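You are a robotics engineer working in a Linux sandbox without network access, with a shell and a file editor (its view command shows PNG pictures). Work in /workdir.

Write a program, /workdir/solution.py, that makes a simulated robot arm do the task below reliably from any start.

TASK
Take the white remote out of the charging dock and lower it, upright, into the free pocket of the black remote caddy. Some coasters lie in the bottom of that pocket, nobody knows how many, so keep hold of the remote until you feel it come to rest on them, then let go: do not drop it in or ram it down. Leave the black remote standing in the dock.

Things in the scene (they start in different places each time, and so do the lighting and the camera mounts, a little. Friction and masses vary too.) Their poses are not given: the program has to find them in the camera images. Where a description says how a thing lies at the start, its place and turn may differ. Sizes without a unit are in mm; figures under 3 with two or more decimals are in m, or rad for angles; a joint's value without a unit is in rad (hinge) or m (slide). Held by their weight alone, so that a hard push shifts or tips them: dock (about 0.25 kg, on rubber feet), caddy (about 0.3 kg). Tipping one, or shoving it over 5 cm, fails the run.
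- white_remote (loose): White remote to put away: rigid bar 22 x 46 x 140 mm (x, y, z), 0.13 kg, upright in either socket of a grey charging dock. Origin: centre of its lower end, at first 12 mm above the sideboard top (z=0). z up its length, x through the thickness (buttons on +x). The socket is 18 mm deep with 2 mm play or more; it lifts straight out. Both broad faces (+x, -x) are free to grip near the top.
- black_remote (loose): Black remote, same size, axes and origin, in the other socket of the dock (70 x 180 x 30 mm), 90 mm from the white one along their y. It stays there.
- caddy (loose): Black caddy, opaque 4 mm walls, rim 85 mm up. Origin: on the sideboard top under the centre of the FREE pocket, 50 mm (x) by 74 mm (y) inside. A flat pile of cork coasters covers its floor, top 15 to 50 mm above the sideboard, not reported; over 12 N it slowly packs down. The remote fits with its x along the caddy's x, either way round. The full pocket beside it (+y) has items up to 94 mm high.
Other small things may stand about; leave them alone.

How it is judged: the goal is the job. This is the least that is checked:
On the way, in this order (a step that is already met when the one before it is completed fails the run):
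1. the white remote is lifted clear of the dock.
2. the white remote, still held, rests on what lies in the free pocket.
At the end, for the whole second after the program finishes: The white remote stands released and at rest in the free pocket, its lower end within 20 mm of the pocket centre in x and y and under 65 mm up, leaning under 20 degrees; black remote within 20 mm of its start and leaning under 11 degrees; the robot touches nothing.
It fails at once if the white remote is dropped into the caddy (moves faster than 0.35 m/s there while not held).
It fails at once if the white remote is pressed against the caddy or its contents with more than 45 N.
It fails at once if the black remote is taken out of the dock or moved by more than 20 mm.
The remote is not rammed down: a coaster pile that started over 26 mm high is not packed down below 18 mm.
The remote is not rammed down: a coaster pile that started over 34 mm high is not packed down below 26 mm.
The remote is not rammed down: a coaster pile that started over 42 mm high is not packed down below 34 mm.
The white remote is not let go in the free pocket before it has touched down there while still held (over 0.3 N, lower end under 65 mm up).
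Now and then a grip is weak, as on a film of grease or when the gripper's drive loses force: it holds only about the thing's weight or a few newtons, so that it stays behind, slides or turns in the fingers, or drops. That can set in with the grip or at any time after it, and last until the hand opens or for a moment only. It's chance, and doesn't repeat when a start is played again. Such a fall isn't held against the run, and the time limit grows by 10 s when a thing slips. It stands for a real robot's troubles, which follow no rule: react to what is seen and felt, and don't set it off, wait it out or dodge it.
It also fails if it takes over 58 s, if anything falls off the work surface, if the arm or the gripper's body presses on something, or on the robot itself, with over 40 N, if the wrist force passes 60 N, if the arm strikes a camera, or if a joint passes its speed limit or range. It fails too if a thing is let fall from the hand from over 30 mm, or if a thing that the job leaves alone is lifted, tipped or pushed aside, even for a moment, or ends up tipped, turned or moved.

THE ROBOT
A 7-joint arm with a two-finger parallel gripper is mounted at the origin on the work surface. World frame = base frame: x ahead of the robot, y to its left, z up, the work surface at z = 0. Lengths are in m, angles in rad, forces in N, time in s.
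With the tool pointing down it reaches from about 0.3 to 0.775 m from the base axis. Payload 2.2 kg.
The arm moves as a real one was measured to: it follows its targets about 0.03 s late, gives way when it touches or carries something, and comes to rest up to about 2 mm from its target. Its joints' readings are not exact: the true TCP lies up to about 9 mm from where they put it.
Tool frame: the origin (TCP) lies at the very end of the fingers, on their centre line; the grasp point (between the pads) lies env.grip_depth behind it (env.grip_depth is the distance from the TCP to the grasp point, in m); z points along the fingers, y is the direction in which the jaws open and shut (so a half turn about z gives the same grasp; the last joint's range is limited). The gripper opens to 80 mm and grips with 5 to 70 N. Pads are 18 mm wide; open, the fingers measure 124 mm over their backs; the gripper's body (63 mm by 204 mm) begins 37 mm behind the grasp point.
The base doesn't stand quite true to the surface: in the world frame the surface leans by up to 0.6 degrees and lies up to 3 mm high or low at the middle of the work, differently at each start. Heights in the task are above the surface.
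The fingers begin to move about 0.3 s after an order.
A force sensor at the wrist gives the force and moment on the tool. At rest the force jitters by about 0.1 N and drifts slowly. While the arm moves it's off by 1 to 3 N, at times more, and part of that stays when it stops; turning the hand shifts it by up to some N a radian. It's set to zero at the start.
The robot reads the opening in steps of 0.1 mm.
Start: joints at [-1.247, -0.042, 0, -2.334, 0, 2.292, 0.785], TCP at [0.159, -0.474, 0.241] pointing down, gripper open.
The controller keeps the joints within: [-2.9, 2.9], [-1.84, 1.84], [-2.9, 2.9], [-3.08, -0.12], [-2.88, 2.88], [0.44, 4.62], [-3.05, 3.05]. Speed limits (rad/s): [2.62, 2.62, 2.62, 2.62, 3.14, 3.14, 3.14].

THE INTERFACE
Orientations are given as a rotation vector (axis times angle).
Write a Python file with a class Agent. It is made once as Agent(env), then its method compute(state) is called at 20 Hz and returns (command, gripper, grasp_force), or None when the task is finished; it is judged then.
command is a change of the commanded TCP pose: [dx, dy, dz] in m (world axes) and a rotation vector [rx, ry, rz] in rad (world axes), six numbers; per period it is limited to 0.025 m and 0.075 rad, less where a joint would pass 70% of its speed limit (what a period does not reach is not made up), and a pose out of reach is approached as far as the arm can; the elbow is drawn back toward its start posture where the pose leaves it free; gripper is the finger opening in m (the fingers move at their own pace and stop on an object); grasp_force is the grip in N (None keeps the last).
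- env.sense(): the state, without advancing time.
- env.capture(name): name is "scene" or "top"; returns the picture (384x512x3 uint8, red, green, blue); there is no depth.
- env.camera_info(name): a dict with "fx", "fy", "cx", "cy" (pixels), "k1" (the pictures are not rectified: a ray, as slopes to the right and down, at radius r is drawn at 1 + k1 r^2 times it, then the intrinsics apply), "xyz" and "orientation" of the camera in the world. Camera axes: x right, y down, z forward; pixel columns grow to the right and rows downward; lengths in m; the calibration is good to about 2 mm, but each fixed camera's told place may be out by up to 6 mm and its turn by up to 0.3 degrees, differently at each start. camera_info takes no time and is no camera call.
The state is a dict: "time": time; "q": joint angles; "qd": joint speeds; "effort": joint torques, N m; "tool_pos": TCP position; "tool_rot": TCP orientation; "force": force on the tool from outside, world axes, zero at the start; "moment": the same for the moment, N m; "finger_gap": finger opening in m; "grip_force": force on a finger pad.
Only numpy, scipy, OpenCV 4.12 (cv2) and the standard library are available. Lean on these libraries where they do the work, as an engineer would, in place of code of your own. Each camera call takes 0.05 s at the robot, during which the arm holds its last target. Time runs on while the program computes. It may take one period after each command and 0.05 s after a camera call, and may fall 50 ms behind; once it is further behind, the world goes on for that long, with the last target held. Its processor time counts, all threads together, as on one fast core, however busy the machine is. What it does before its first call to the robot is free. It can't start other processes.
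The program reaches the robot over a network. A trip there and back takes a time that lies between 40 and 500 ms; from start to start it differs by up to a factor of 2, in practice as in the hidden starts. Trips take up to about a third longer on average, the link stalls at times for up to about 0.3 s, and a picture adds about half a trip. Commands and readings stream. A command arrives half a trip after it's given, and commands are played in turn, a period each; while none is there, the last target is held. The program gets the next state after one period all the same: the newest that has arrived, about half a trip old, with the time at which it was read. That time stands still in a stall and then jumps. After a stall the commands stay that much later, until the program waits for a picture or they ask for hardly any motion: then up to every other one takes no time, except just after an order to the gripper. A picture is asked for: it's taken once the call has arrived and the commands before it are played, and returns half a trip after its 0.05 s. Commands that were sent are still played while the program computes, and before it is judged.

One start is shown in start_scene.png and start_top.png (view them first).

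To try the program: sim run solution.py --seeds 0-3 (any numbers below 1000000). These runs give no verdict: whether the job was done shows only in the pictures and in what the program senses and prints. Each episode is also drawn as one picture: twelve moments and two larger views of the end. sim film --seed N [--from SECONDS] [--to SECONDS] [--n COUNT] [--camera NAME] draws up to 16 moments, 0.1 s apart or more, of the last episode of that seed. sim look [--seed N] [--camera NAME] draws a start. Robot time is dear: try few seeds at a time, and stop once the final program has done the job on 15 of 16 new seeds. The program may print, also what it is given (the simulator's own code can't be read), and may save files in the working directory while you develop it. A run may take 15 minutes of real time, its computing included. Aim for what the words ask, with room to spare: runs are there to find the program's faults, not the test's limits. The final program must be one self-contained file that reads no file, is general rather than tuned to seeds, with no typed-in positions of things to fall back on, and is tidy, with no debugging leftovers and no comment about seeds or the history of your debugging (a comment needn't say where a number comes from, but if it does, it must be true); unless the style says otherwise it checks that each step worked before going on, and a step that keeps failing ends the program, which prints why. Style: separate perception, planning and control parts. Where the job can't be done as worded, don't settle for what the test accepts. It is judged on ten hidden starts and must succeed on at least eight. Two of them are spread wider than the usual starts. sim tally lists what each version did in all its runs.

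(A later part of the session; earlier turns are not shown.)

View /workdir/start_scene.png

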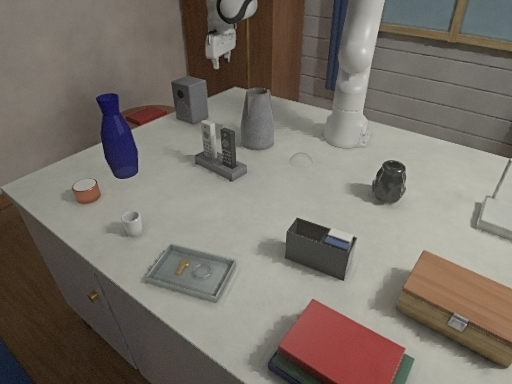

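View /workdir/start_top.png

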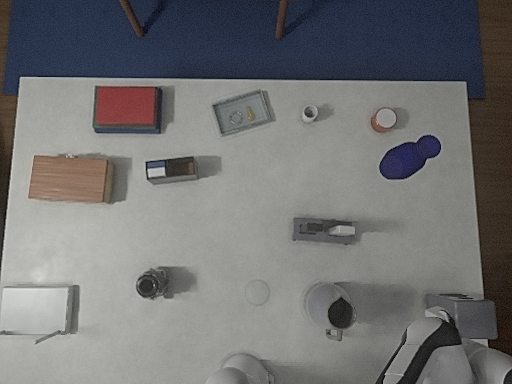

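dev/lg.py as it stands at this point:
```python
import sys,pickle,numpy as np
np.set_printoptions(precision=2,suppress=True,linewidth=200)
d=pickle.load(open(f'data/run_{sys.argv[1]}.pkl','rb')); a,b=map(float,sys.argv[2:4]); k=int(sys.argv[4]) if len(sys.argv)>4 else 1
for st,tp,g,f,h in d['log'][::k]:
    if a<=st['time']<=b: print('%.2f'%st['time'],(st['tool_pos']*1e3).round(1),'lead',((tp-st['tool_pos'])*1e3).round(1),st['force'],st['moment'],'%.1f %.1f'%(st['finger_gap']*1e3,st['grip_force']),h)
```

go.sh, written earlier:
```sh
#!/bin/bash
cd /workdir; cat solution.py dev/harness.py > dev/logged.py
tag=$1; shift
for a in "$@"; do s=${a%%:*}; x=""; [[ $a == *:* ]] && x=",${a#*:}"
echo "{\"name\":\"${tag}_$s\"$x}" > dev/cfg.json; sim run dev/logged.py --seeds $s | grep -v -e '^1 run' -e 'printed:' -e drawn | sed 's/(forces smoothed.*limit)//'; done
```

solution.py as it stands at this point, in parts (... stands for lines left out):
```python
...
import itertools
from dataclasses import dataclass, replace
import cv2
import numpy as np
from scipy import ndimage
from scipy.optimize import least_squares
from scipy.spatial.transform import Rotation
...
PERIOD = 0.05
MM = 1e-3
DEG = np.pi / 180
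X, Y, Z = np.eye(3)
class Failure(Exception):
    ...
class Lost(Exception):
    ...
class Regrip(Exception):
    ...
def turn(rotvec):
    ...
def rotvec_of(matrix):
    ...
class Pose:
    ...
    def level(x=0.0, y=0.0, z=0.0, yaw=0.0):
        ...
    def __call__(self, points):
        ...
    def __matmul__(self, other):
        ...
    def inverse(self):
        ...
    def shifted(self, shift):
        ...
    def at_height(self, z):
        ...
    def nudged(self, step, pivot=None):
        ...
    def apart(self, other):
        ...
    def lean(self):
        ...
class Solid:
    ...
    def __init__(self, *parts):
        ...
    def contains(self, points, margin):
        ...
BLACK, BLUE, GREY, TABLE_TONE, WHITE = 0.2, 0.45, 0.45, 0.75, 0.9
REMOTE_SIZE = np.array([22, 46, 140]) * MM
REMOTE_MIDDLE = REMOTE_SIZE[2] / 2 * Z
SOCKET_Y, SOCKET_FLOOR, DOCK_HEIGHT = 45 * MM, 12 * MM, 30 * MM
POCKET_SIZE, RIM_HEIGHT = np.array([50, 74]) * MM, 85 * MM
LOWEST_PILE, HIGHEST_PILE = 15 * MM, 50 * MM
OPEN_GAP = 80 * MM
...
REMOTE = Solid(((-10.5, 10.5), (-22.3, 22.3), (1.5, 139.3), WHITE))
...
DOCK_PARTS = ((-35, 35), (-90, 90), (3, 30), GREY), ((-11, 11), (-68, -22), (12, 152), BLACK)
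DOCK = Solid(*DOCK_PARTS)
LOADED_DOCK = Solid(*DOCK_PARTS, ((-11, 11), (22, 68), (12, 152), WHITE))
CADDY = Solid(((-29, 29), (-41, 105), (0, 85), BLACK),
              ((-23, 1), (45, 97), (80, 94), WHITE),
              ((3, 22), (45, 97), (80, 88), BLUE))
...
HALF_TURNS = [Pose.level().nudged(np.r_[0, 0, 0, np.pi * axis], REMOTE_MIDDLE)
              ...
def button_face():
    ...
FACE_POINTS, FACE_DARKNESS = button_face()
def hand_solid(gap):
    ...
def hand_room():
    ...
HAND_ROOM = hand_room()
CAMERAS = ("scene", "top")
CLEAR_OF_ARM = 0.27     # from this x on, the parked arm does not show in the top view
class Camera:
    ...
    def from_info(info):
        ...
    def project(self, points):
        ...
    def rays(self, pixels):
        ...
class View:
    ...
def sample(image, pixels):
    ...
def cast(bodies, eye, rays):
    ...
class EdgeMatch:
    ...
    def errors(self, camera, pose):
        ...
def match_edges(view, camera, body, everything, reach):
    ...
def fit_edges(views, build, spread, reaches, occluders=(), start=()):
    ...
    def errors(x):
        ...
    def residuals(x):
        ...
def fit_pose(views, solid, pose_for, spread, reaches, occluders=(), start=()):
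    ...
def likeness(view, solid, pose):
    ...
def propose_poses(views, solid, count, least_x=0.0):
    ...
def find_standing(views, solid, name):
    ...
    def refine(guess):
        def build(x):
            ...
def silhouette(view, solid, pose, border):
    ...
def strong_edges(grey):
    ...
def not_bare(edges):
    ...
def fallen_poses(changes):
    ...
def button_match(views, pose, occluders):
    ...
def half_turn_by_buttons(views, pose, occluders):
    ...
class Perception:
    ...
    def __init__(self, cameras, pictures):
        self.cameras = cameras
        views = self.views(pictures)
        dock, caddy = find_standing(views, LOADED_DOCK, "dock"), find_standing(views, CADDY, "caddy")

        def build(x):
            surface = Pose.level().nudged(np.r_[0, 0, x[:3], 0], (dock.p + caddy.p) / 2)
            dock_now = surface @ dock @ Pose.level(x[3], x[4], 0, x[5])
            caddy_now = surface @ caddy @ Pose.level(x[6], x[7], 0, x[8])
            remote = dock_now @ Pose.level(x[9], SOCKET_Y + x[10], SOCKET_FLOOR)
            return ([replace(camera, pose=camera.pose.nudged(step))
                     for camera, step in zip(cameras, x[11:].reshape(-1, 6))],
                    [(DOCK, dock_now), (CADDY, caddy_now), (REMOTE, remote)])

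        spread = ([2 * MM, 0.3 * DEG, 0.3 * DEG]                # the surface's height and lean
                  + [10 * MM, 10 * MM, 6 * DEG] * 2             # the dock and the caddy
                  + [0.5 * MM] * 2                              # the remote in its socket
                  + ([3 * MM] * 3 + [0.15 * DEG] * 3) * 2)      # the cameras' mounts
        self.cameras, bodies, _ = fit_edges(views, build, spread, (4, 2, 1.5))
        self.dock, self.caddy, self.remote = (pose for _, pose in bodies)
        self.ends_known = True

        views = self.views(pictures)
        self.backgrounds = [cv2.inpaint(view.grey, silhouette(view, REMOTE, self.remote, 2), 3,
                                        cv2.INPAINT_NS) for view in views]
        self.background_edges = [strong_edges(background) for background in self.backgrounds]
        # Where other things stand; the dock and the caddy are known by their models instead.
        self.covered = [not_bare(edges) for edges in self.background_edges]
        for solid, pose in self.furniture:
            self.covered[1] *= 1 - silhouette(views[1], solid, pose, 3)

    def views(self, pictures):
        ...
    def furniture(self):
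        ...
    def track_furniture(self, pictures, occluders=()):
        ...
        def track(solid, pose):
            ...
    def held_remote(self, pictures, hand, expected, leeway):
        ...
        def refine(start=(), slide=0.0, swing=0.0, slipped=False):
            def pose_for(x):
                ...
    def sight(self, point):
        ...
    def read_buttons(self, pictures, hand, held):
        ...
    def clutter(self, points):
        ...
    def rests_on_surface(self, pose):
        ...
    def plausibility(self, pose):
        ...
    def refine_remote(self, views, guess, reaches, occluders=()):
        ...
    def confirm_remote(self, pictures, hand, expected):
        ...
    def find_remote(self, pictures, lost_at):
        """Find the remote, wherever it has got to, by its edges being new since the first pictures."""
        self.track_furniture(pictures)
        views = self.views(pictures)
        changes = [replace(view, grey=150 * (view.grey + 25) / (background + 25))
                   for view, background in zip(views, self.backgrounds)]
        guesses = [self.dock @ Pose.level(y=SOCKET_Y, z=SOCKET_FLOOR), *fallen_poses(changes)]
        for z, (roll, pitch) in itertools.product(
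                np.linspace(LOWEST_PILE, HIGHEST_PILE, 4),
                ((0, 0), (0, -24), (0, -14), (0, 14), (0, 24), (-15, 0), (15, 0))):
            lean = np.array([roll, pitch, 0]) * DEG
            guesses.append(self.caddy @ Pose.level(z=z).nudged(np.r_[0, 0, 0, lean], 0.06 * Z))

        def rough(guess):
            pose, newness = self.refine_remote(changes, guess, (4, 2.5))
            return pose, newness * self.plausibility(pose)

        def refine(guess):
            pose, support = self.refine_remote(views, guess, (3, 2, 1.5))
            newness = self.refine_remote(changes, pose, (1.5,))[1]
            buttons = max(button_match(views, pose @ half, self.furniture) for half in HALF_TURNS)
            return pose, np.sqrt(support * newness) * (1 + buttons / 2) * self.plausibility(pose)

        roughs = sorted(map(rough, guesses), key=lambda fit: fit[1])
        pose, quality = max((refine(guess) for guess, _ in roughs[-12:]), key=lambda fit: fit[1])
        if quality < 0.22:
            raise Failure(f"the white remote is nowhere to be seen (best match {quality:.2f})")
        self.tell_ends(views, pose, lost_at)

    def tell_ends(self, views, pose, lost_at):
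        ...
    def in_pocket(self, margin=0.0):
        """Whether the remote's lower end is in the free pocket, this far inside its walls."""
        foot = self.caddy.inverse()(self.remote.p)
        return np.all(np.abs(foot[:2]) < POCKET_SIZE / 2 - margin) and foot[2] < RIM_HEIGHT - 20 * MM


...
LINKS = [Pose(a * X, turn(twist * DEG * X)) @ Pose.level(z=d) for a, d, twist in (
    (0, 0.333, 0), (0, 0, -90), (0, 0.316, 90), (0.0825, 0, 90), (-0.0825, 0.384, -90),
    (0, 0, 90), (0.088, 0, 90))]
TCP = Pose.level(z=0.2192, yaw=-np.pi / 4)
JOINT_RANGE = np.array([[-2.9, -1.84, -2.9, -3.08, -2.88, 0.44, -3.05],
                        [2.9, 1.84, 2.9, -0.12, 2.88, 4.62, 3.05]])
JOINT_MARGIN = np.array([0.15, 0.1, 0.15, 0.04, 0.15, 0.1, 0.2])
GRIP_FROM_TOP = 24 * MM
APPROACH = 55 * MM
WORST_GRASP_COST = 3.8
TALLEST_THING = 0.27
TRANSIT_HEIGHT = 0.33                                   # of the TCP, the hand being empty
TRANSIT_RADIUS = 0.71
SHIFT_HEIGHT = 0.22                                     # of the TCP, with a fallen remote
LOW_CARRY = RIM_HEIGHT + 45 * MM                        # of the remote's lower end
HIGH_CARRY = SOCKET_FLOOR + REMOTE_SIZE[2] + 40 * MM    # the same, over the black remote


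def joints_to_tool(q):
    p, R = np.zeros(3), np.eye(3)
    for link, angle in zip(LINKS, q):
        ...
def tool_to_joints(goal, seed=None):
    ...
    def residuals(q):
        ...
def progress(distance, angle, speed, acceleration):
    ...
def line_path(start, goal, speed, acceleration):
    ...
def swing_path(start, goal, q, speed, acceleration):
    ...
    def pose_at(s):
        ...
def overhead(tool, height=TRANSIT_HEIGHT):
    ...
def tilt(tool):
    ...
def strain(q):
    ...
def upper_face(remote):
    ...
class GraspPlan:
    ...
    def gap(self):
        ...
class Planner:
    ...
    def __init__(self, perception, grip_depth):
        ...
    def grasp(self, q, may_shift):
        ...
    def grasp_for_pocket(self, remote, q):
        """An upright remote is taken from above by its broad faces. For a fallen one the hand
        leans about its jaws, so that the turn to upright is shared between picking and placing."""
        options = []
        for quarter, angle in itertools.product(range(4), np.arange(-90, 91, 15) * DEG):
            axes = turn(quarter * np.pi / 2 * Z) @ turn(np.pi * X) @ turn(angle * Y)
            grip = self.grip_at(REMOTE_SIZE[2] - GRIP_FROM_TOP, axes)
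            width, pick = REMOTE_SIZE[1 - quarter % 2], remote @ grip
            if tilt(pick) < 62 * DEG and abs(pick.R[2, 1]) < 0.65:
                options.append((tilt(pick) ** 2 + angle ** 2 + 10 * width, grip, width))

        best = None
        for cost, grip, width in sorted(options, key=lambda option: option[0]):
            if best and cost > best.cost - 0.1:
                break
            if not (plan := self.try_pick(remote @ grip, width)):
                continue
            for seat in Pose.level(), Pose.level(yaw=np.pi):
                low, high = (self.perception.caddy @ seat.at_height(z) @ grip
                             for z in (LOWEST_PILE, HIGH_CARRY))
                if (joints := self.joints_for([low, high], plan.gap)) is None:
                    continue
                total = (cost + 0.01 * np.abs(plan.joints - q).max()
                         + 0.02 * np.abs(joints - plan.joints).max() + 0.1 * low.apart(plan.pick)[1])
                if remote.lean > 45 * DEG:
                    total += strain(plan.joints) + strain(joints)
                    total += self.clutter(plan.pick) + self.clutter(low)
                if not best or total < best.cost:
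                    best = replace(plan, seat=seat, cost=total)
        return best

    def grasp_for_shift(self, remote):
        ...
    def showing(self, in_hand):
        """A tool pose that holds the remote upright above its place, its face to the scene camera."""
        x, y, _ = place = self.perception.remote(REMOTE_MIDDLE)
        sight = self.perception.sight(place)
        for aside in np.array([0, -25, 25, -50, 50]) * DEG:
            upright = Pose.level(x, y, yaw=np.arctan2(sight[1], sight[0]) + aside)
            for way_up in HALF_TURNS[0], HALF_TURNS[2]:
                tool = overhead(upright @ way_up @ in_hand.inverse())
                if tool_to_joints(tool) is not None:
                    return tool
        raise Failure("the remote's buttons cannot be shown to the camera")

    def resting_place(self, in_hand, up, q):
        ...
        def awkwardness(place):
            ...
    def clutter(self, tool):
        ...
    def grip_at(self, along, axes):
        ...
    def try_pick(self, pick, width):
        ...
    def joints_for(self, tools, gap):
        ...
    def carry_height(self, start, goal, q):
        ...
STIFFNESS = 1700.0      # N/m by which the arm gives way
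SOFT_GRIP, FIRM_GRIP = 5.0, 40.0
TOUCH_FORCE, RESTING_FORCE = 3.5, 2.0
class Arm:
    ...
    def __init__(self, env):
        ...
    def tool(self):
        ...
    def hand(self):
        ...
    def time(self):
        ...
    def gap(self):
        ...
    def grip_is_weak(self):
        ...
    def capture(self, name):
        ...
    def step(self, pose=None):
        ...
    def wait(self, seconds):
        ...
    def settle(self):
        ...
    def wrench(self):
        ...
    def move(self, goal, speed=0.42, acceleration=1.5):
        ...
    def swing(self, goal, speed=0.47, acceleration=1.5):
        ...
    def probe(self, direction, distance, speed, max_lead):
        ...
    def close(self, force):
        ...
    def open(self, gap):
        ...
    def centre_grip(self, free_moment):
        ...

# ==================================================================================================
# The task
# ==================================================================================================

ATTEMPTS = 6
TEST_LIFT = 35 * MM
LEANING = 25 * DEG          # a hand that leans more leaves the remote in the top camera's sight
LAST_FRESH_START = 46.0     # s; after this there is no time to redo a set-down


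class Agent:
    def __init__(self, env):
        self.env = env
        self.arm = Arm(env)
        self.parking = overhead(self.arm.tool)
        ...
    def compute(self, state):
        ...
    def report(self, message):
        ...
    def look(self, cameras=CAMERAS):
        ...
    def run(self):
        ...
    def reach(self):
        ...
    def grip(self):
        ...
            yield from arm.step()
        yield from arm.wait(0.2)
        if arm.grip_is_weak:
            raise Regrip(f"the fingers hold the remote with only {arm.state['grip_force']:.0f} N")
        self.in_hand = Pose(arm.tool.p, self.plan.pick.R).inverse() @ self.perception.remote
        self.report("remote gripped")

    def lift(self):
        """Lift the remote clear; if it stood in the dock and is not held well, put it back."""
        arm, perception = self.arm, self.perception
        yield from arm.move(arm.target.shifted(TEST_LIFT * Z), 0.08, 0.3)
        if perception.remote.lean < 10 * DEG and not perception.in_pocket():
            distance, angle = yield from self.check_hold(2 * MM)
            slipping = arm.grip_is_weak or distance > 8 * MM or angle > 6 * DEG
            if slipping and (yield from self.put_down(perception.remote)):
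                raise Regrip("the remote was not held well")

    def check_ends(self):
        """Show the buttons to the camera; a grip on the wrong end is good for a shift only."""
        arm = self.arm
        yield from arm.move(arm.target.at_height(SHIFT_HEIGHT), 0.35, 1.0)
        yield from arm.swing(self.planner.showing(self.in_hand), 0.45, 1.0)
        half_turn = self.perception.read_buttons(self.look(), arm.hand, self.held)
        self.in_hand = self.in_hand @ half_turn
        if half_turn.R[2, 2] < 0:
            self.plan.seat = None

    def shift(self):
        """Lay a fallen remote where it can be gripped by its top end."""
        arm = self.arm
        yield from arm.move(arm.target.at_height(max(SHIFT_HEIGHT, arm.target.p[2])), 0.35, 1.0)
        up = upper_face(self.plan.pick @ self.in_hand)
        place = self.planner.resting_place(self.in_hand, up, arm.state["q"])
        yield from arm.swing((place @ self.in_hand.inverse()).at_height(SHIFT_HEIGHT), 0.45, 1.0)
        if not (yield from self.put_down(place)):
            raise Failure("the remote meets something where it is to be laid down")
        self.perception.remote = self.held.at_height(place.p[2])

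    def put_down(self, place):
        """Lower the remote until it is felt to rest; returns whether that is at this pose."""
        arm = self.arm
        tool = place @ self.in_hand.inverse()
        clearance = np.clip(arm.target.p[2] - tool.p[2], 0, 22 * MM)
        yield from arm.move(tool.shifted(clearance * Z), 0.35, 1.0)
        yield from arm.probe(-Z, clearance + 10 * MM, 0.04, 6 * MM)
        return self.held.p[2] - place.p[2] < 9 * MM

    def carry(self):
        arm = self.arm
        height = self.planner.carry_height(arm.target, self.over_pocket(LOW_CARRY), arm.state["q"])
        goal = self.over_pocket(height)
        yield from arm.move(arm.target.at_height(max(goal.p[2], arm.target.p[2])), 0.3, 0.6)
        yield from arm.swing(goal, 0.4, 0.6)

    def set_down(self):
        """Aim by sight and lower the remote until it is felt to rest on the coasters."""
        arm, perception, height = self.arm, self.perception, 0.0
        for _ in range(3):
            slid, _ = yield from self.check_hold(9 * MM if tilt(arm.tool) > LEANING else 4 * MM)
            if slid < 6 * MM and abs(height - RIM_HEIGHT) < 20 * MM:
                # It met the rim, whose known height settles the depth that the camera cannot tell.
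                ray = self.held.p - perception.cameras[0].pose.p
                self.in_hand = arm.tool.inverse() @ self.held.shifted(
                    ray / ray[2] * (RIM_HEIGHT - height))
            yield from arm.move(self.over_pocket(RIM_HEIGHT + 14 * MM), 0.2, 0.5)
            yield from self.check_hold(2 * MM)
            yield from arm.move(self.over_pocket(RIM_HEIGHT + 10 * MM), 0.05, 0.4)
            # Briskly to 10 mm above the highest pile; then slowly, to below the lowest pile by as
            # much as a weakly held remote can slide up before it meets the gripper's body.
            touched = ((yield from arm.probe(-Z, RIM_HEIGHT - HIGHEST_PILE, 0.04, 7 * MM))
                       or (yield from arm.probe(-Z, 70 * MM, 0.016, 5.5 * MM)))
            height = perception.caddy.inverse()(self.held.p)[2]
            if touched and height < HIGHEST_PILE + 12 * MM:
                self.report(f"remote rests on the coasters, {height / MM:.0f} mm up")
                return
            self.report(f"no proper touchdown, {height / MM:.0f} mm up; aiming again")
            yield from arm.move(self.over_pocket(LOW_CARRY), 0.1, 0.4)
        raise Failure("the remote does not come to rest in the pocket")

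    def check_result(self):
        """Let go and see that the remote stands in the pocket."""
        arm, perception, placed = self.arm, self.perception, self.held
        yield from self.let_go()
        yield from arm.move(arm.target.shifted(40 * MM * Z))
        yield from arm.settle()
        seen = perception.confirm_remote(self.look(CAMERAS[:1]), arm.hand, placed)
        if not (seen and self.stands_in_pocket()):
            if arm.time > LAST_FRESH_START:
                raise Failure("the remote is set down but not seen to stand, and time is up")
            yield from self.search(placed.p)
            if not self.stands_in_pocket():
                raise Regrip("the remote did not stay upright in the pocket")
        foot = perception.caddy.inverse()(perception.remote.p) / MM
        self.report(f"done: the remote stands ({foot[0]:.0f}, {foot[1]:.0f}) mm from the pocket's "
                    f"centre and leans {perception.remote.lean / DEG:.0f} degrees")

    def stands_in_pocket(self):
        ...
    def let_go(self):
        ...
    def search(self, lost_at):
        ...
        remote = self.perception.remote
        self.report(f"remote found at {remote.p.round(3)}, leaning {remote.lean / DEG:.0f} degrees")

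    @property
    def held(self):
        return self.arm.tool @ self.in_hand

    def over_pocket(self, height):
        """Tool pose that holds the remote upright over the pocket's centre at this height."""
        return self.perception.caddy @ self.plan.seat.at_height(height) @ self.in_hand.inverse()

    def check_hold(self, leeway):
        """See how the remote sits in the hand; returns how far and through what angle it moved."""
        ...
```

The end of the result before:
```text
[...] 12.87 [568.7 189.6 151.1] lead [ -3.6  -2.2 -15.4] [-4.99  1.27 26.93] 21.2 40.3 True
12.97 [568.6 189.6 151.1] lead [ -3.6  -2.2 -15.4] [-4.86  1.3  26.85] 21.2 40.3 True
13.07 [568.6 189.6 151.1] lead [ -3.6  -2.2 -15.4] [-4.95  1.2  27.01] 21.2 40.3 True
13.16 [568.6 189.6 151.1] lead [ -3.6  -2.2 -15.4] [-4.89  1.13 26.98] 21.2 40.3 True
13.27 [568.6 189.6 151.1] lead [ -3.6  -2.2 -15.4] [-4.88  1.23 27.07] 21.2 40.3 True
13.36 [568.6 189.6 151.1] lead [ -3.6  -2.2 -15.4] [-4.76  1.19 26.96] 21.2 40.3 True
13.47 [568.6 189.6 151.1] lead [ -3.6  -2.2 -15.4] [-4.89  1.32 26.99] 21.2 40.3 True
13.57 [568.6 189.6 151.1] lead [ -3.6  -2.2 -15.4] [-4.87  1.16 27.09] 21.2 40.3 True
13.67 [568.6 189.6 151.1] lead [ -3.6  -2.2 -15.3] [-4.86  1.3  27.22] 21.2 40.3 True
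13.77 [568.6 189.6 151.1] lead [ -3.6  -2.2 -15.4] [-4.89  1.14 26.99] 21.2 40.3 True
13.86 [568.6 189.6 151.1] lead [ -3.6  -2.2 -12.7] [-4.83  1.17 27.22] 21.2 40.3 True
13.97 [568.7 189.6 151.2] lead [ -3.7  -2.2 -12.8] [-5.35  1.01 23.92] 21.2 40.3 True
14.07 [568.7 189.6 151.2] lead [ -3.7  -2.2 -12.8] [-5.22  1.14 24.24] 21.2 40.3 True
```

```bash
cd /workdir && python dev/lg.py g_120 7 16 4; echo; python dev/lg.py g_125 7 16 4; python - <<'E'
import pickle
for n in ('g_120','g_125','g_123'):
    d=pickle.load(open(f'data/run_{n}.pkl','rb'))
    print(n,[(p[0],round(p[2]['time'],2),(p[2]['tool_pos'][2]*1e3).round()) for p in d['pics']])
E
```

```text
7.12 [613.4 284.5 124.2] lead [ 0.4  1.2 -9.5] [-0.54 -2.23 -0.95] [-0.03  0.03  0.  ] 66.0 0.0 False
7.33 [613.4 284.3 116.7] lead [ 0.4  1.3 -2.3] [-0.18 -2.17 -0.15] [-0.03  0.02 -0.  ] 66.0 0.0 False
7.53 [613.6 284.5 113.3] lead [0.2 1.2 1.1] [-0.54 -2.05  0.09] [-0.03  0.03  0.01] 66.0 0.0 False
7.73 [613.8 284.6 113.9] lead [0.1 1.1 0.5] [-0.42 -1.99  0.28] [-0.04  0.03 -0.  ] 66.0 0.0 False
7.93 [613.6 284.5 113.6] lead [0.2 1.1 0.7] [-0.4  -1.95  0.4 ] [-0.04  0.03 -0.  ] 66.0 0.0 False
8.13 [613.6 284.5 113.7] lead [0.2 1.1 0.6] [-0.52 -2.02  0.25] [-0.03  0.03 -0.  ] 66.0 0.0 False
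8.33 [613.6 284.5 113.7] lead [0.2 1.1 0.7] [-0.34 -2.05  0.14] [-0.04  0.02 -0.  ] 66.0 0.0 False
8.53 [613.6 284.5 113.7] lead [0.2 1.1 0.7] [-0.36 -1.93  0.13] [-0.03  0.03  0.  ] 54.4 0.0 False
8.73 [613.6 284.5 113.7] lead [0.2 1.1 0.7] [-0.52 -2.07  0.14] [-0.03  0.03  0.  ] 34.6 0.0 False
8.93 [613.7 284.6 113.7] lead [0.1 1.1 0.6] [-0.45 -1.81 -0.03] [-0.04  0.01 -0.  ] 22.6 4.8 False
9.13 [613.7 284.6 113.7] lead [0.1 1.1 0.6] [-0.27 -1.81  0.09] [-0.02 -0.    0.  ] 22.6 4.8 False
9.32 [613.7 284.6 113.7] lead [0.1 1.1 0.6] [-0.34 -1.8   0.06] [-0.03 -0.    0.01] 22.6 4.8 True
9.53 [613.7 284.6 113.7] lead [0.2 1.1 0.7] [-0.71 -2.06  0.06] [-0.05  0.1   0.  ] 22.0 39.0 True
9.73 [613.6 284.6 113.7] lead [0.2 1.1 7.2] [-0.73 -2.05 -0.15] [-0.06  0.09 -0.  ] 22.0 39.0 True
9.93 [614.4 284.8 116.6] lead [-0.6  0.8 19.2] [-0.37 -2.42 -2.08] [-0.05  0.01  0.01] 22.0 39.0 True
10.12 [614.3 284.8 132.4] lead [-0.5  0.9 15. ] [-0.6  -2.2  -1.79] [-0.05  0.02  0.  ] 22.0 39.0 True
10.33 [613.7 284.6 146.3] lead [0.1 1.1 3. ] [-0.04 -2.32 -1.01] [-0.05  0.03 -0.  ] 22.0 39.0 True
11.03 [613.8 284.7 148.5] lead [ 0.   2.1 -3.8] [-0.5  -1.78  0.04] [-0.02  0.05  0.  ] 21.2 40.0 True
11.22 [613.5 287.3 147.3] lead [  0.2   1.7 -11.8] [-2.56 -2.14 17.5 ] [-0.29  0.69 -0.02] 21.2 39.9 True
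11.42 [613.9 288.9 147. ] lead [ -0.1   0.1 -11.5] [-3.25 -2.21 20.74] [-0.41  0.98 -0.02] 21.2 39.8 True
11.62 [614.  288.7 147. ] lead [ -0.2   0.3 -11.6] [-3.16 -2.52 20.44] [-0.41  0.98 -0.02] 21.2 39.8 True
11.82 [614.  288.7 147. ] lead [ -0.2   0.3 -11.5] [-3.28 -2.31 20.66] [-0.41  0.98 -0.  ] 21.2 39.8 True
12.03 [614.  288.8 147. ] lead [ -0.2   0.2 -11.5] [-3.18 -2.25 20.63] [-0.41  0.99 -0.  ] 21.2 39.8 True
12.22 [614.  288.8 147. ] lead [ -0.2   0.2 -11.5] [-3.24 -2.22 20.8 ] [-0.41  0.99 -0.  ] 21.2 39.8 True
12.42 [614.  288.8 147. ] lead [ -0.2   0.2 -11.5] [-3.28 -2.24 20.68] [-0.41  0.99  0.  ] 21.2 39.8 True
12.62 [614.  288.8 147. ] lead [ -0.2   0.2 -14.5] [-3.37 -2.16 20.79] [-0.41  1.   -0.  ] 21.2 39.8 True
12.72 [613.9 288.8 146.8] lead [ -0.1   0.2 -15.4] [-3.55 -1.96 24.54] [-0.39  1.05 -0.  ] 21.2 39.9 True
13.03 [614.  289.1 146.7] lead [ -0.3  -0.1 -15.3] [-3.83 -2.03 26.49] [-0.41  1.16 -0.  ] 21.2 39.9 True
13.22 [614.  289.1 146.7] lead [ -0.3  -0.1 -15.2] [-3.85 -2.06 26.41] [-0.41  1.17 -0.01] 21.2 39.9 True
13.43 [614.  289.1 146.7] lead [ -0.3  -0.1 -15.2] [-3.96 -1.9  26.42] [-0.41  1.16 -0.  ] 21.2 39.9 True
13.62 [614.  289.1 146.7] lead [ -0.3  -0.1 -15.2] [-3.91 -1.98 26.5 ] [-0.41  1.17  0.  ] 21.2 39.9 True
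13.82 [614.  289.1 146.7] lead [ -0.3  -0.1 -15.2] [-4.07 -2.01 26.38] [-0.41  1.16 -0.  ] 21.2 39.8 True
14.03 [614.  289.1 146.7] lead [ -0.3  -0.1 -13. ] [-3.93 -2.02 26.52] [-0.41  1.16 -0.  ] 21.2 39.8 True
14.22 [614.2 289.1 146.8] lead [ -0.4  -0.1 -13.2] [-3.82 -2.18 24.01] [-0.43  1.16 -0.01] 21.2 39.8 True
14.43 [614.2 289.1 146.8] lead [ -0.4  -0.1 -13.2] [-3.86 -2.16 24.02] [-0.43  1.17 -0.01] 21.2 39.8 True
14.62 [614.2 289.1 146.8] lead [ -0.4  -0.1 -13.2] [-3.78 -2.09 23.91] [-0.44  1.16 -0.  ] 21.2 39.8 True
14.82 [614.2 289.1 146.8] lead [ -0.4  -0.1 -13.2] [-3.81 -2.11 23.82] [-0.44  1.16 -0.01] 21.2 39.8 True
15.02 [614.2 289.1 146.8] lead [ -0.4  -0.1 -13.2] [-3.87 -2.19 23.96] [-0.43  1.16 -0.01] 21.2 39.8 True
15.22 [614.2 289.1 146.8] lead [-0.4 -0.1 -8.7] [-3.87 -2.1  23.89] [-0.44  1.16 -0.  ] 21.2 39.8 True
15.42 [614.1 288.6 147.6] lead [-0.4  0.4 17.2] [-1.96 -2.48  8.01] [-0.4   0.62  0.  ] 21.2 39.8 True
15.62 [614.5 287.8 167.2] lead [-0.7  1.2 47.9] [ 0.3  -1.61 -4.12] [-0.04 -0.01 -0.  ] 21.2 40.0 True
15.82 [613.9 287.9 230.4] lead [-0.1  1.1 35.1] [-1.88 -1.77 -2.15] [-0.04  0.04  0.  ] 21.2 40.0 True

7.03 [569.1 186.9 117.4] lead [0.3 1.  1.1] [-4.48 -1.   -0.07] [0.   0.06 0.  ] 66.0 0.0 False
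7.22 [569.3 187.  118.1] lead [0.1 0.9 0.4] [-4.57 -0.98 -0.02] [-0.01  0.1   0.01] 66.0 0.0 False
7.40 [569.2 187.  117.9] lead [0.2 0.9 0.7] [-4.79 -1.05 -0.18] [-0.02  0.11  0.01] 66.0 0.0 False
7.62 [569.2 187.  117.9] lead [0.2 0.9 0.6] [-4.77 -1.   -0.07] [-0.02  0.1   0.01] 66.0 0.0 False
7.83 [569.1 187.  117.9] lead [0.2 0.9 0.6] [-4.82 -1.14 -0.18] [-0.01  0.1  -0.  ] 58.3 0.0 False
8.02 [569.1 186.9 117.9] lead [0.2 0.9 0.6] [-4.82 -1.14 -0.16] [-0.02  0.1   0.  ] 39.5 0.0 False
8.22 [569.1 187.2 118. ] lead [0.2 0.7 0.6] [-5.19 -0.81 -0.05] [0.1  0.21 0.  ] 22.3 5.0 False
8.42 [569.1 187.2 117.9] lead [0.3 0.7 0.6] [-5.28 -0.84 -0.14] [0.08 0.2  0.01] 22.3 5.0 False
8.62 [569.  187.3 117.9] lead [-1.3  1.7  0.6] [-4.82 -1.52 -0.3 ] [-0.    0.14  0.01] 22.3 4.9 False
8.82 [567.9 188.4 118. ] lead [-0.1  0.7  0.5] [-4.93 -1.46 -0.32] [-0.08  0.1   0.  ] 22.0 5.0 False
9.03 [567.9 188.2 118. ] lead [-0.2  0.8  0.5] [-4.9  -1.36 -0.15] [-0.03  0.15  0.01] 22.0 5.0 True
9.22 [567.9 188.2 118. ] lead [-0.2  0.8  0.6] [-4.85 -1.58 -0.25] [-0.05  0.13  0.  ] 21.7 39.9 True
9.43 [567.9 188.2 118. ] lead [-0.2  0.8  4.5] [-4.9  -1.41 -0.18] [-0.04  0.14  0.01] 21.7 39.9 True
9.62 [568.3 188.4 119.6] lead [-0.6  0.7 16.4] [-4.66 -1.65 -2.83] [-0.03  0.11 -0.  ] 21.7 39.9 True
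9.82 [568.4 188.3 134.8] lead [-0.6  0.7 14.8] [-5.02 -1.29 -2.04] [-0.04  0.11  0.  ] 21.7 39.9 True
10.03 [567.5 188.1 149.3] lead [0.2 0.9 4.2] [-4.46 -1.43 -1.38] [-0.03  0.11 -0.  ] 21.7 39.9 True
10.22 [567.4 188.  152.3] lead [ 0.   0.8 -0.3] [-5.15 -1.48 -2.08] [-0.05  0.15  0.01] 21.7 39.9 True
10.92 [567.5 188.1 152.3] lead [ -2.4  -0.6 -11.8] [-4.5  -0.3   7.53] [ 0.15  0.04 -0.02] 21.2 40.0 True
11.12 [568.1 189.  151.6] lead [ -3.   -1.6 -11.1] [-4.77  0.52 19.56] [ 0.39  0.19 -0.03] 21.2 40.2 True
11.30 [568.1 188.8 151.5] lead [ -3.1  -1.4 -11.1] [-4.81  0.5  19.76] [ 0.42  0.23 -0.04] 21.2 40.2 True
11.52 [568.1 188.9 151.5] lead [ -3.   -1.5 -11.1] [-4.63  0.57 20.1 ] [ 0.42  0.21 -0.03] 21.2 40.2 True
11.72 [568.1 189.  151.5] lead [ -3.   -1.5 -11.1] [-4.61  0.44 20.36] [ 0.42  0.2  -0.04] 21.2 40.2 True
11.92 [568.1 189.  151.5] lead [ -3.   -1.5 -11.1] [-4.74  0.64 20.58] [ 0.41  0.21 -0.04] 21.2 40.2 True
12.12 [568.1 189.  151.5] lead [ -3.   -1.5 -11.1] [-4.62  0.67 20.51] [ 0.41  0.21 -0.03] 21.2 40.2 True
12.32 [568.1 189.  151.5] lead [ -3.   -1.5 -12.5] [-4.73  0.67 20.73] [ 0.42  0.21 -0.03] 21.2 40.2 True
12.52 [568.2 189.1 151.3] lead [ -3.2  -1.6 -15.6] [-4.99  0.83 24.24] [ 0.48  0.25 -0.05] 21.2 40.3 True
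12.72 [568.6 189.7 151.1] lead [ -3.6  -2.3 -15.4] [-5.    1.39 26.75] [ 0.52  0.3  -0.04] 21.2 40.3 True
12.92 [568.7 189.6 151.1] lead [ -3.6  -2.2 -15.4] [-5.    1.22 26.92] [ 0.53  0.31 -0.05] 21.2 40.3 True
13.12 [568.6 189.6 151.1] lead [ -3.6  -2.2 -15.4] [-4.82  1.13 26.93] [ 0.54  0.3  -0.05] 21.2 40.3 True
13.32 [568.6 189.6 151.1] lead [ -3.6  -2.2 -15.4] [-4.85  1.31 26.93] [ 0.53  0.3  -0.05] 21.2 40.3 True
13.52 [568.6 189.6 151.1] lead [ -3.6  -2.2 -15.4] [-4.9   1.27 27.05] [ 0.54  0.31 -0.05] 21.2 40.3 True
13.72 [568.6 189.6 151.1] lead [ -3.6  -2.2 -15.3] [-4.96  1.16 27.14] [ 0.54  0.29 -0.05] 21.2 40.3 True
13.90 [568.6 189.6 151.1] lead [ -3.6  -2.2 -12.7] [-4.9   1.16 27.13] [ 0.54  0.3  -0.05] 21.2 40.3 True
14.11 [568.7 189.6 151.2] lead [ -3.7  -2.2 -12.8] [-5.25  1.2  24.29] [ 0.51  0.36 -0.05] 21.2 40.3 True
14.32 [568.7 189.6 151.2] lead [ -3.7  -2.2 -12.8] [-5.12  1.15 24.3 ] [ 0.51  0.35 -0.05] 21.2 40.3 True
14.51 [568.7 189.6 151.2] lead [ -3.7  -2.2 -12.8] [-5.28  1.22 24.25] [ 0.5   0.35 -0.04] 21.2 40.3 True
14.72 [568.7 189.6 151.2] lead [ -3.7  -2.2 -12.8] [-5.32  1.05 24.41] [ 0.51  0.35 -0.04] 21.2 40.3 True
14.92 [568.7 189.6 151.2] lead [ -3.7  -2.2 -12.8] [-5.09  1.21 24.46] [ 0.51  0.36 -0.05] 21.2 40.3 True
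15.12 [568.7 189.6 151.3] lead [-3.7 -2.2 -4.1] [-5.27  0.96 23.99] [ 0.51  0.34 -0.03] 21.2 40.3 True
15.30 [567.2 188.2 152.5] lead [-2.1 -0.8 26.5] [-3.76 -0.76  0.87] [ 0.1  -0.02 -0.01] 21.2 40.0 True
15.52 [566.2 186.8 182.8] lead [-1.2  0.7 49.9] [-4.67 -1.33 -4.7 ] [-0.    0.08  0.  ] 21.2 40.0 True
15.70 [565.1 186.4 239.8] lead [-0.1  1.  36.5] [-4.72 -1.83 -1.53] [-0.01  0.09  0.  ] 21.2 40.0 True
15.92 [564.9 186.3 282.2] lead [ 0.2  1.1 14.5] [-4.73 -1.09 -1.02] [-0.01  0.1   0.  ] 21.2 40.0 True
g_120 [('scene', 0.09, np.float64(241.0)), ('top', 0.2, np.float64(241.0)), ('scene', 10.7, np.float64(149.0)), ('scene', 18.32, np.float64(295.0)), ('scene', 19.57, np.float64(236.0)), ('scene', 30.48, np.float64(249.0))]
g_125 [('scene', 0.12, np.float64(241.0)), ('top', 0.28, np.float64(241.0)), ('scene', 10.43, np.float64(153.0)), ('scene', 18.48, np.float64(297.0)), ('scene', 19.88, np.float64(228.0)), ('scene', 22.68, np.float64(260.0)), ('scene', 24.15, np.float64(235.0)), ('scene', 35.02, np.float64(247.0))]
g_123 [('scene', 0.13, np.float64(241.0)), ('top', 0.28, np.float64(241.0)), ('scene', 9.96, np.float64(153.0)), ('scene', 12.93, np.float64(237.0)), ('scene', 14.23, np.float64(197.0)), ('scene', 19.93, np.float64(222.0)), ('scene', 21.13, np.float64(210.0)), ('scene', 32.29, np.float64(230.0)), ('scene', 36.05, np.float64(330.0)), ('top', 36.21, np.float64(330.0)), ('scene', 38.56, np.float64(330.0)), ('top', 38.71, np.float64(330.0))]
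```

```bash
cd /workdir && cp solution.py dev/solution_g.py && python - <<'E'
s=open('solution.py').read()
def between(a,b,new):
    global s
    assert s.count(a)==1,a
    i=s.index(a); j=s.index(b,i); s=s[:i]+new+s[j:]
def rep(a,b):
    global s
    assert s.count(a)==1,a
    s=s.replace(a,b)
between('    def lift(self):','    def check_ends(self):','''    def lift(self):
        """Lift the remote clear; if it stood in the dock and is not held well, put it back."""
        arm, perception = self.arm, self.perception
        yield from arm.move(arm.target.shifted(TEST_LIFT * Z), 0.08, 0.3)
        if perception.remote.lean > 10 * DEG or perception.in_pocket():
            return
        distance, angle = yield from self.check_hold(2 * MM)
        if arm.grip_is_weak or distance > 8 * MM or angle > 6 * DEG:
            yield from self.put_down(perception.remote, TEST_LIFT)
            yield from self.check_hold(2 * MM)
            if self.is_down_at(perception.remote):
                raise Regrip("the remote was not held well")

''')
rep('''        if not (yield from self.put_down(place)):
            raise Failure''','''        yield from self.put_down(place, 22 * MM)
        if not self.is_down_at(place):
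            raise Failure''')
between('    def put_down(self, place):','    def carry(self):','''    def put_down(self, place, by_feel):
        """Lower the remote to this pose, the last stretch by feel."""
        arm = self.arm
        tool = place @ self.in_hand.inverse()
        clearance = np.clip(arm.target.p[2] - tool.p[2], 0, by_feel)
        yield from arm.move(tool.shifted(clearance * Z), 0.35, 1.0)
        yield from arm.probe(-Z, clearance + 10 * MM, 0.04, 6 * MM)

    def is_down_at(self, place):
        return self.held.p[2] - place.p[2] < 9 * MM

''')
between('    def set_down(self):','    def check_result(self):','''    def set_down(self):
        """Aim by sight and lower the remote until it is felt to rest on the coasters."""
        arm, perception, height = self.arm, self.perception, 0.0
        for _ in range(3):
            slid, _ = yield from self.check_hold(9 * MM if tilt(arm.tool) > LEANING else 4 * MM)
            if slid < 6 * MM and abs(height - RIM_HEIGHT) < 20 * MM:
                # It met the rim, whose known height settles the depth that the camera cannot tell.
                ray = self.held.p - perception.cameras[0].pose.p
                self.in_hand = arm.tool.inverse() @ self.held.shifted(
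                    ray / ray[2] * (RIM_HEIGHT - height))
            touched = yield from self.descend()
            height = self.held_height
            if touched and height < HIGHEST_PILE + 12 * MM:
                self.report(f"remote rests on the coasters, {height / MM:.0f} mm up")
                return
            self.report(f"no proper touchdown, {height / MM:.0f} mm up; aiming again")
            yield from arm.move(arm.target.shifted((LOW_CARRY - height) * Z), 0.1, 0.4)
        raise Failure("the remote does not come to rest in the pocket")

    def descend(self):
        """Go down into the pocket by feel, aiming anew above its rim; returns whether it touched."""
        arm = self.arm
        yield from arm.move(self.over_pocket(LOW_CARRY), 0.2, 0.5)
        if (yield from arm.probe(-Z, LOW_CARRY - LAST_AIM, 0.06, 8 * MM)):
            return True
        yield from self.check_hold(2 * MM)
        height = max(self.held_height, LAST_AIM - 4 * MM)
        yield from arm.move(self.over_pocket(height), 0.05, 0.4)
        # Briskly to 10 mm above the highest pile; then slowly, to below the lowest pile by more
        # than a weakly held remote can slide up before it meets the gripper's body.
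        return ((yield from arm.probe(-Z, height - HIGHEST_PILE - 10 * MM, 0.04, 7 * MM))
                or (yield from arm.probe(-Z, 70 * MM, 0.016, 5.5 * MM)))

''')
rep('''    def over_pocket(self, height):''','''    @property
    def held_height(self):
        return self.perception.caddy.inverse()(self.held.p)[2]

    def over_pocket(self, height):''')
rep('''LEANING = 25 * DEG          # a hand that leans more leaves the remote in the top camera's sight
LAST_FRESH_START = 46.0     # s; after this there is no time to redo a set-down
''','''LAST_AIM = RIM_HEIGHT + 14 * MM     # height of the remote's lower end for the last look
LEANING = 25 * DEG                  # a hand that leans more lets the top camera see the remote
LAST_FRESH_START = 46.0             # s; after this there is no time to redo a set-down
''')
open('solution.py','w').write(s)
E
awk 'length>100{print FILENAME": "FNR": "length}' solution.py; python -m pyflakes solution.py 2>&1 | head; which pylint flake8 ruff
```

```text
solution.py: 445: 101
solution.py: 570: 103
solution.py: 613: 101
solution.py: 768: 101
solution.py: 795: 102
solution.py: 1204: 101
which: no pylint in (/usr/local/sbin:/usr/local/bin:/usr/sbin:/usr/bin:/sbin:/bin)
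which: no flake8 in (/usr/local/sbin:/usr/local/bin:/usr/sbin:/usr/bin:/sbin:/bin)
which: no ruff in (/usr/local/sbin:/usr/local/bin:/usr/sbin:/usr/bin:/sbin:/bin)
```

```bash
cd /workdir && python - <<'E'
s=open('solution.py').read()
def rep(a,b):
    global s
    assert s.count(a)==1,a
    s=s.replace(a,b)
rep('abs(height - RIM_HEIGHT) < 20 * MM','height > RIM_HEIGHT - 20 * MM')
rep('''        dock, caddy = find_standing(views, LOADED_DOCK, "dock"), find_standing(views, CADDY, "caddy")
''','''        dock = find_standing(views, LOADED_DOCK, "dock")
        caddy = find_standing(views, CADDY, "caddy")
''')
rep('Find the remote, wherever it has got to, by its edges being new since the first pictures.','Find the remote, wherever it has got to, by edges that the first pictures lack.')
rep('''        return np.all(np.abs(foot[:2]) < POCKET_SIZE / 2 - margin) and foot[2] < RIM_HEIGHT - 20 * MM
''','''        inside = np.all(np.abs(foot[:2]) < POCKET_SIZE / 2 - margin)
        return inside and foot[2] < RIM_HEIGHT - 20 * MM
''')
rep('''                total = (cost + 0.01 * np.abs(plan.joints - q).max()
                         + 0.02 * np.abs(joints - plan.joints).max() + 0.1 * low.apart(plan.pick)[1])
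''','''                total = (cost + 0.1 * low.apart(plan.pick)[1] + 0.01 * np.abs(plan.joints - q).max()
                         + 0.02 * np.abs(joints - plan.joints).max())
''')
rep('A tool pose that holds the remote upright above its place, its face to the scene camera.','A tool pose that holds the remote upright, its face toward the scene camera.')
rep('Go down into the pocket by feel, aiming anew above its rim; returns whether it touched.','Feel down into the pocket, aiming anew above its rim; returns whether it touched.')
open('solution.py','w').write(s)
E
awk 'length>100{print FILENAME": "FNR": "length}' solution.py; python -m pyflakes solution.py; echo rc $?
dev/go.sh h '120:"drop":0.9,"len":0.15,"gap":0.024' '123:"ray":-24' '130:"verify":1' '131:"verify":1'
```

```text
rc 0
seed 120: ran (30.49 s, 2.04 s of it while the program computed)
  peaks : {'wrist_N': 7.28, 'joint_speed': 0.34}
     10.1 s  remote gripped
             held [-2.1  1.   0.3] [0.  0.1 0. ]
             held [-1.9 -3.8  0.1] [-0.1  0.1  0. ]
             held [  7.1   3.5 -28.6] [ 4.6 -0.1 -0.1]
             held [-0.7 -0.9  0.3] [ 0.   0.1 -0. ]
     26.5 s  remote rests on the coasters, 21 mm up
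     29.2 s  done: the remote stands (0, 1) mm from the pocket's centre and leans 1 degrees
seed 123: ran (34.48 s, 2.33 s of it while the program computed)
  peaks : {'wrist_N': 9.38, 'joint_speed': 0.38}
      9.0 s  remote gripped
             held [-1.  -1.1  0.3] [-0.  -0.1 -0.1]
             held [-2.1  1.2  0.1] [ 0.  0. -0.]
             held [-0.6  0.6  0. ] [ 0.  0. -0.]
     17.9 s  no proper touchdown, 100 mm up; aiming again
             held [-1.6 -0.4  0.2] [ 0.  0. -0.]
             held [ 0.5 -0.1 -0.1] [ 0. -0. -0.]
     30.6 s  remote rests on the coasters, 23 mm up
     33.1 s  done: the remote stands (1, -0) mm from the pocket's centre and leans 1 degrees
seed 130: ran (33.34 s, 3.77 s of it while the program computed)
  peaks : {'wrist_N': 4.27, 'joint_speed': 0.32}
     10.1 s  remote gripped
             held [-2.  -0.6  0.3] [-0. -0.  0.]
             held [-1.   2.9 -0.3] [-0.  -0.1 -0. ]
             held [ 0.6 -0.4 -0.1] [-0.1 -0.1 -0. ]
     23.9 s  remote rests on the coasters, 26 mm up
     26.4 s  done: the remote stands (0, -3) mm from the pocket's centre and leans 0 degrees
     30.9 s  remote found at [0.54  0.082 0.027], leaning 1 degrees
             VERIFY foot [ 1.4 -3.1 26.8] lean 1.2 yaw 0.2 black moved [0.1 0. ] caddy [ 0.1 -3.1]
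seed 131: ran (36.59 s, 5.04 s of it while the program computed)
  peaks : {'wrist_N': 5.57, 'joint_speed': 0.4}
      8.7 s  remote gripped
             held [ 0.5 -1.2  0.1] [-0.   0.  -0.1]
             held [-5.5  2.5  0.9] [ 0.1  0.1 -0. ]
             held [-0.3 -0.2  0.1] [ 0.  0. -0.]
     25.0 s  remote rests on the coasters, 19 mm up
     31.5 s  remote found at [ 0.487 -0.268  0.016], leaning 1 degrees
     31.5 s  done: the remote stands (-3, -1) mm from the pocket's centre and leans 1 degrees
     34.1 s  remote found at [ 0.487 -0.268  0.016], leaning 1 degrees
             VERIFY foot [-3.  -1.3 18.6] lean 0.7 yaw -1.8 black moved [-0.  -0.2] caddy [-0.1 -2.5]
```

```bash
cd /workdir && python - <<'E'
s=open('solution.py').read()
def rep(a,b):
    global s
    assert s.count(a)==1,a
    s=s.replace(a,b)
rep("LOW_CARRY = RIM_HEIGHT + 45 * MM ","LOW_CARRY = RIM_HEIGHT + 50 * MM ")
rep('''        foot = perception.caddy.inverse()(perception.remote.p) / MM
        self.report(f"done: the remote stands ({foot[0]:.0f}, {foot[1]:.0f}) mm from the pocket's "
                    f"centre and leans {perception.remote.lean / DEG:.0f} degrees")
''','''        x, y, _ = perception.caddy.inverse()(perception.remote.p) / MM
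        self.report(f"done: the remote stands ({round(x)}, {round(y)}) mm from the pocket's centre "
                    f"and leans {perception.remote.lean / DEG:.0f} degrees")
''')
open('solution.py','w').write(s)
E
ls data | tr '\n' ' '; python - <<'E'
import pickle
d=pickle.load(open('/workdir/data/d0.pkl','rb')); print(type(d), d.keys() if hasattr(d,'keys') else len(d))
E
```

```text
coarse.pkl d0.pkl d1.pkl d10.pkl d11.pkl d12.pkl d13.pkl d14.pkl d15.pkl d2.pkl d3.pkl d4.pkl d5.pkl d6.pkl d7.pkl d8.pkl d9.pkl e0.pkl e1.pkl e8.pkl run_a_2.pkl run_a_3.pkl run_a_4.pkl run_a_5.pkl run_a_6.pkl run_a_7.pkl run_b_20.pkl run_b_21.pkl run_b_22.pkl run_b_23.pkl run_b_24.pkl run_b_25.pkl run_b_26.pkl run_b_27.pkl run_b_28.pkl run_b_29.pkl run_b_30.pkl run_b_31.pkl run_c_10.pkl run_c_11.pkl run_c_21.pkl run_c_22.pkl run_c_23.pkl run_c_28.pkl run_c_29.pkl run_c_9.pkl run_d_22.pkl run_d_25.pkl run_d_29.pkl run_e_23.pkl run_e_25.pkl run_f_100.pkl run_f_101.pkl run_f_102.pkl run_f_103.pkl run_f_104.pkl run_f_105.pkl run_f_106.pkl run_f_107.pkl run_f_108.pkl run_f_109.pkl run_f_110.pkl run_f_111.pkl run_g_120.pkl run_g_121.pkl run_g_122.pkl run_g_123.pkl run_g_124.pkl run_g_125.pkl run_h_120.pkl run_h_123.pkl run_h_130.pkl run_h_131.pkl <class 'dict'> dict_keys(['info', 'state', 'img'])
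```

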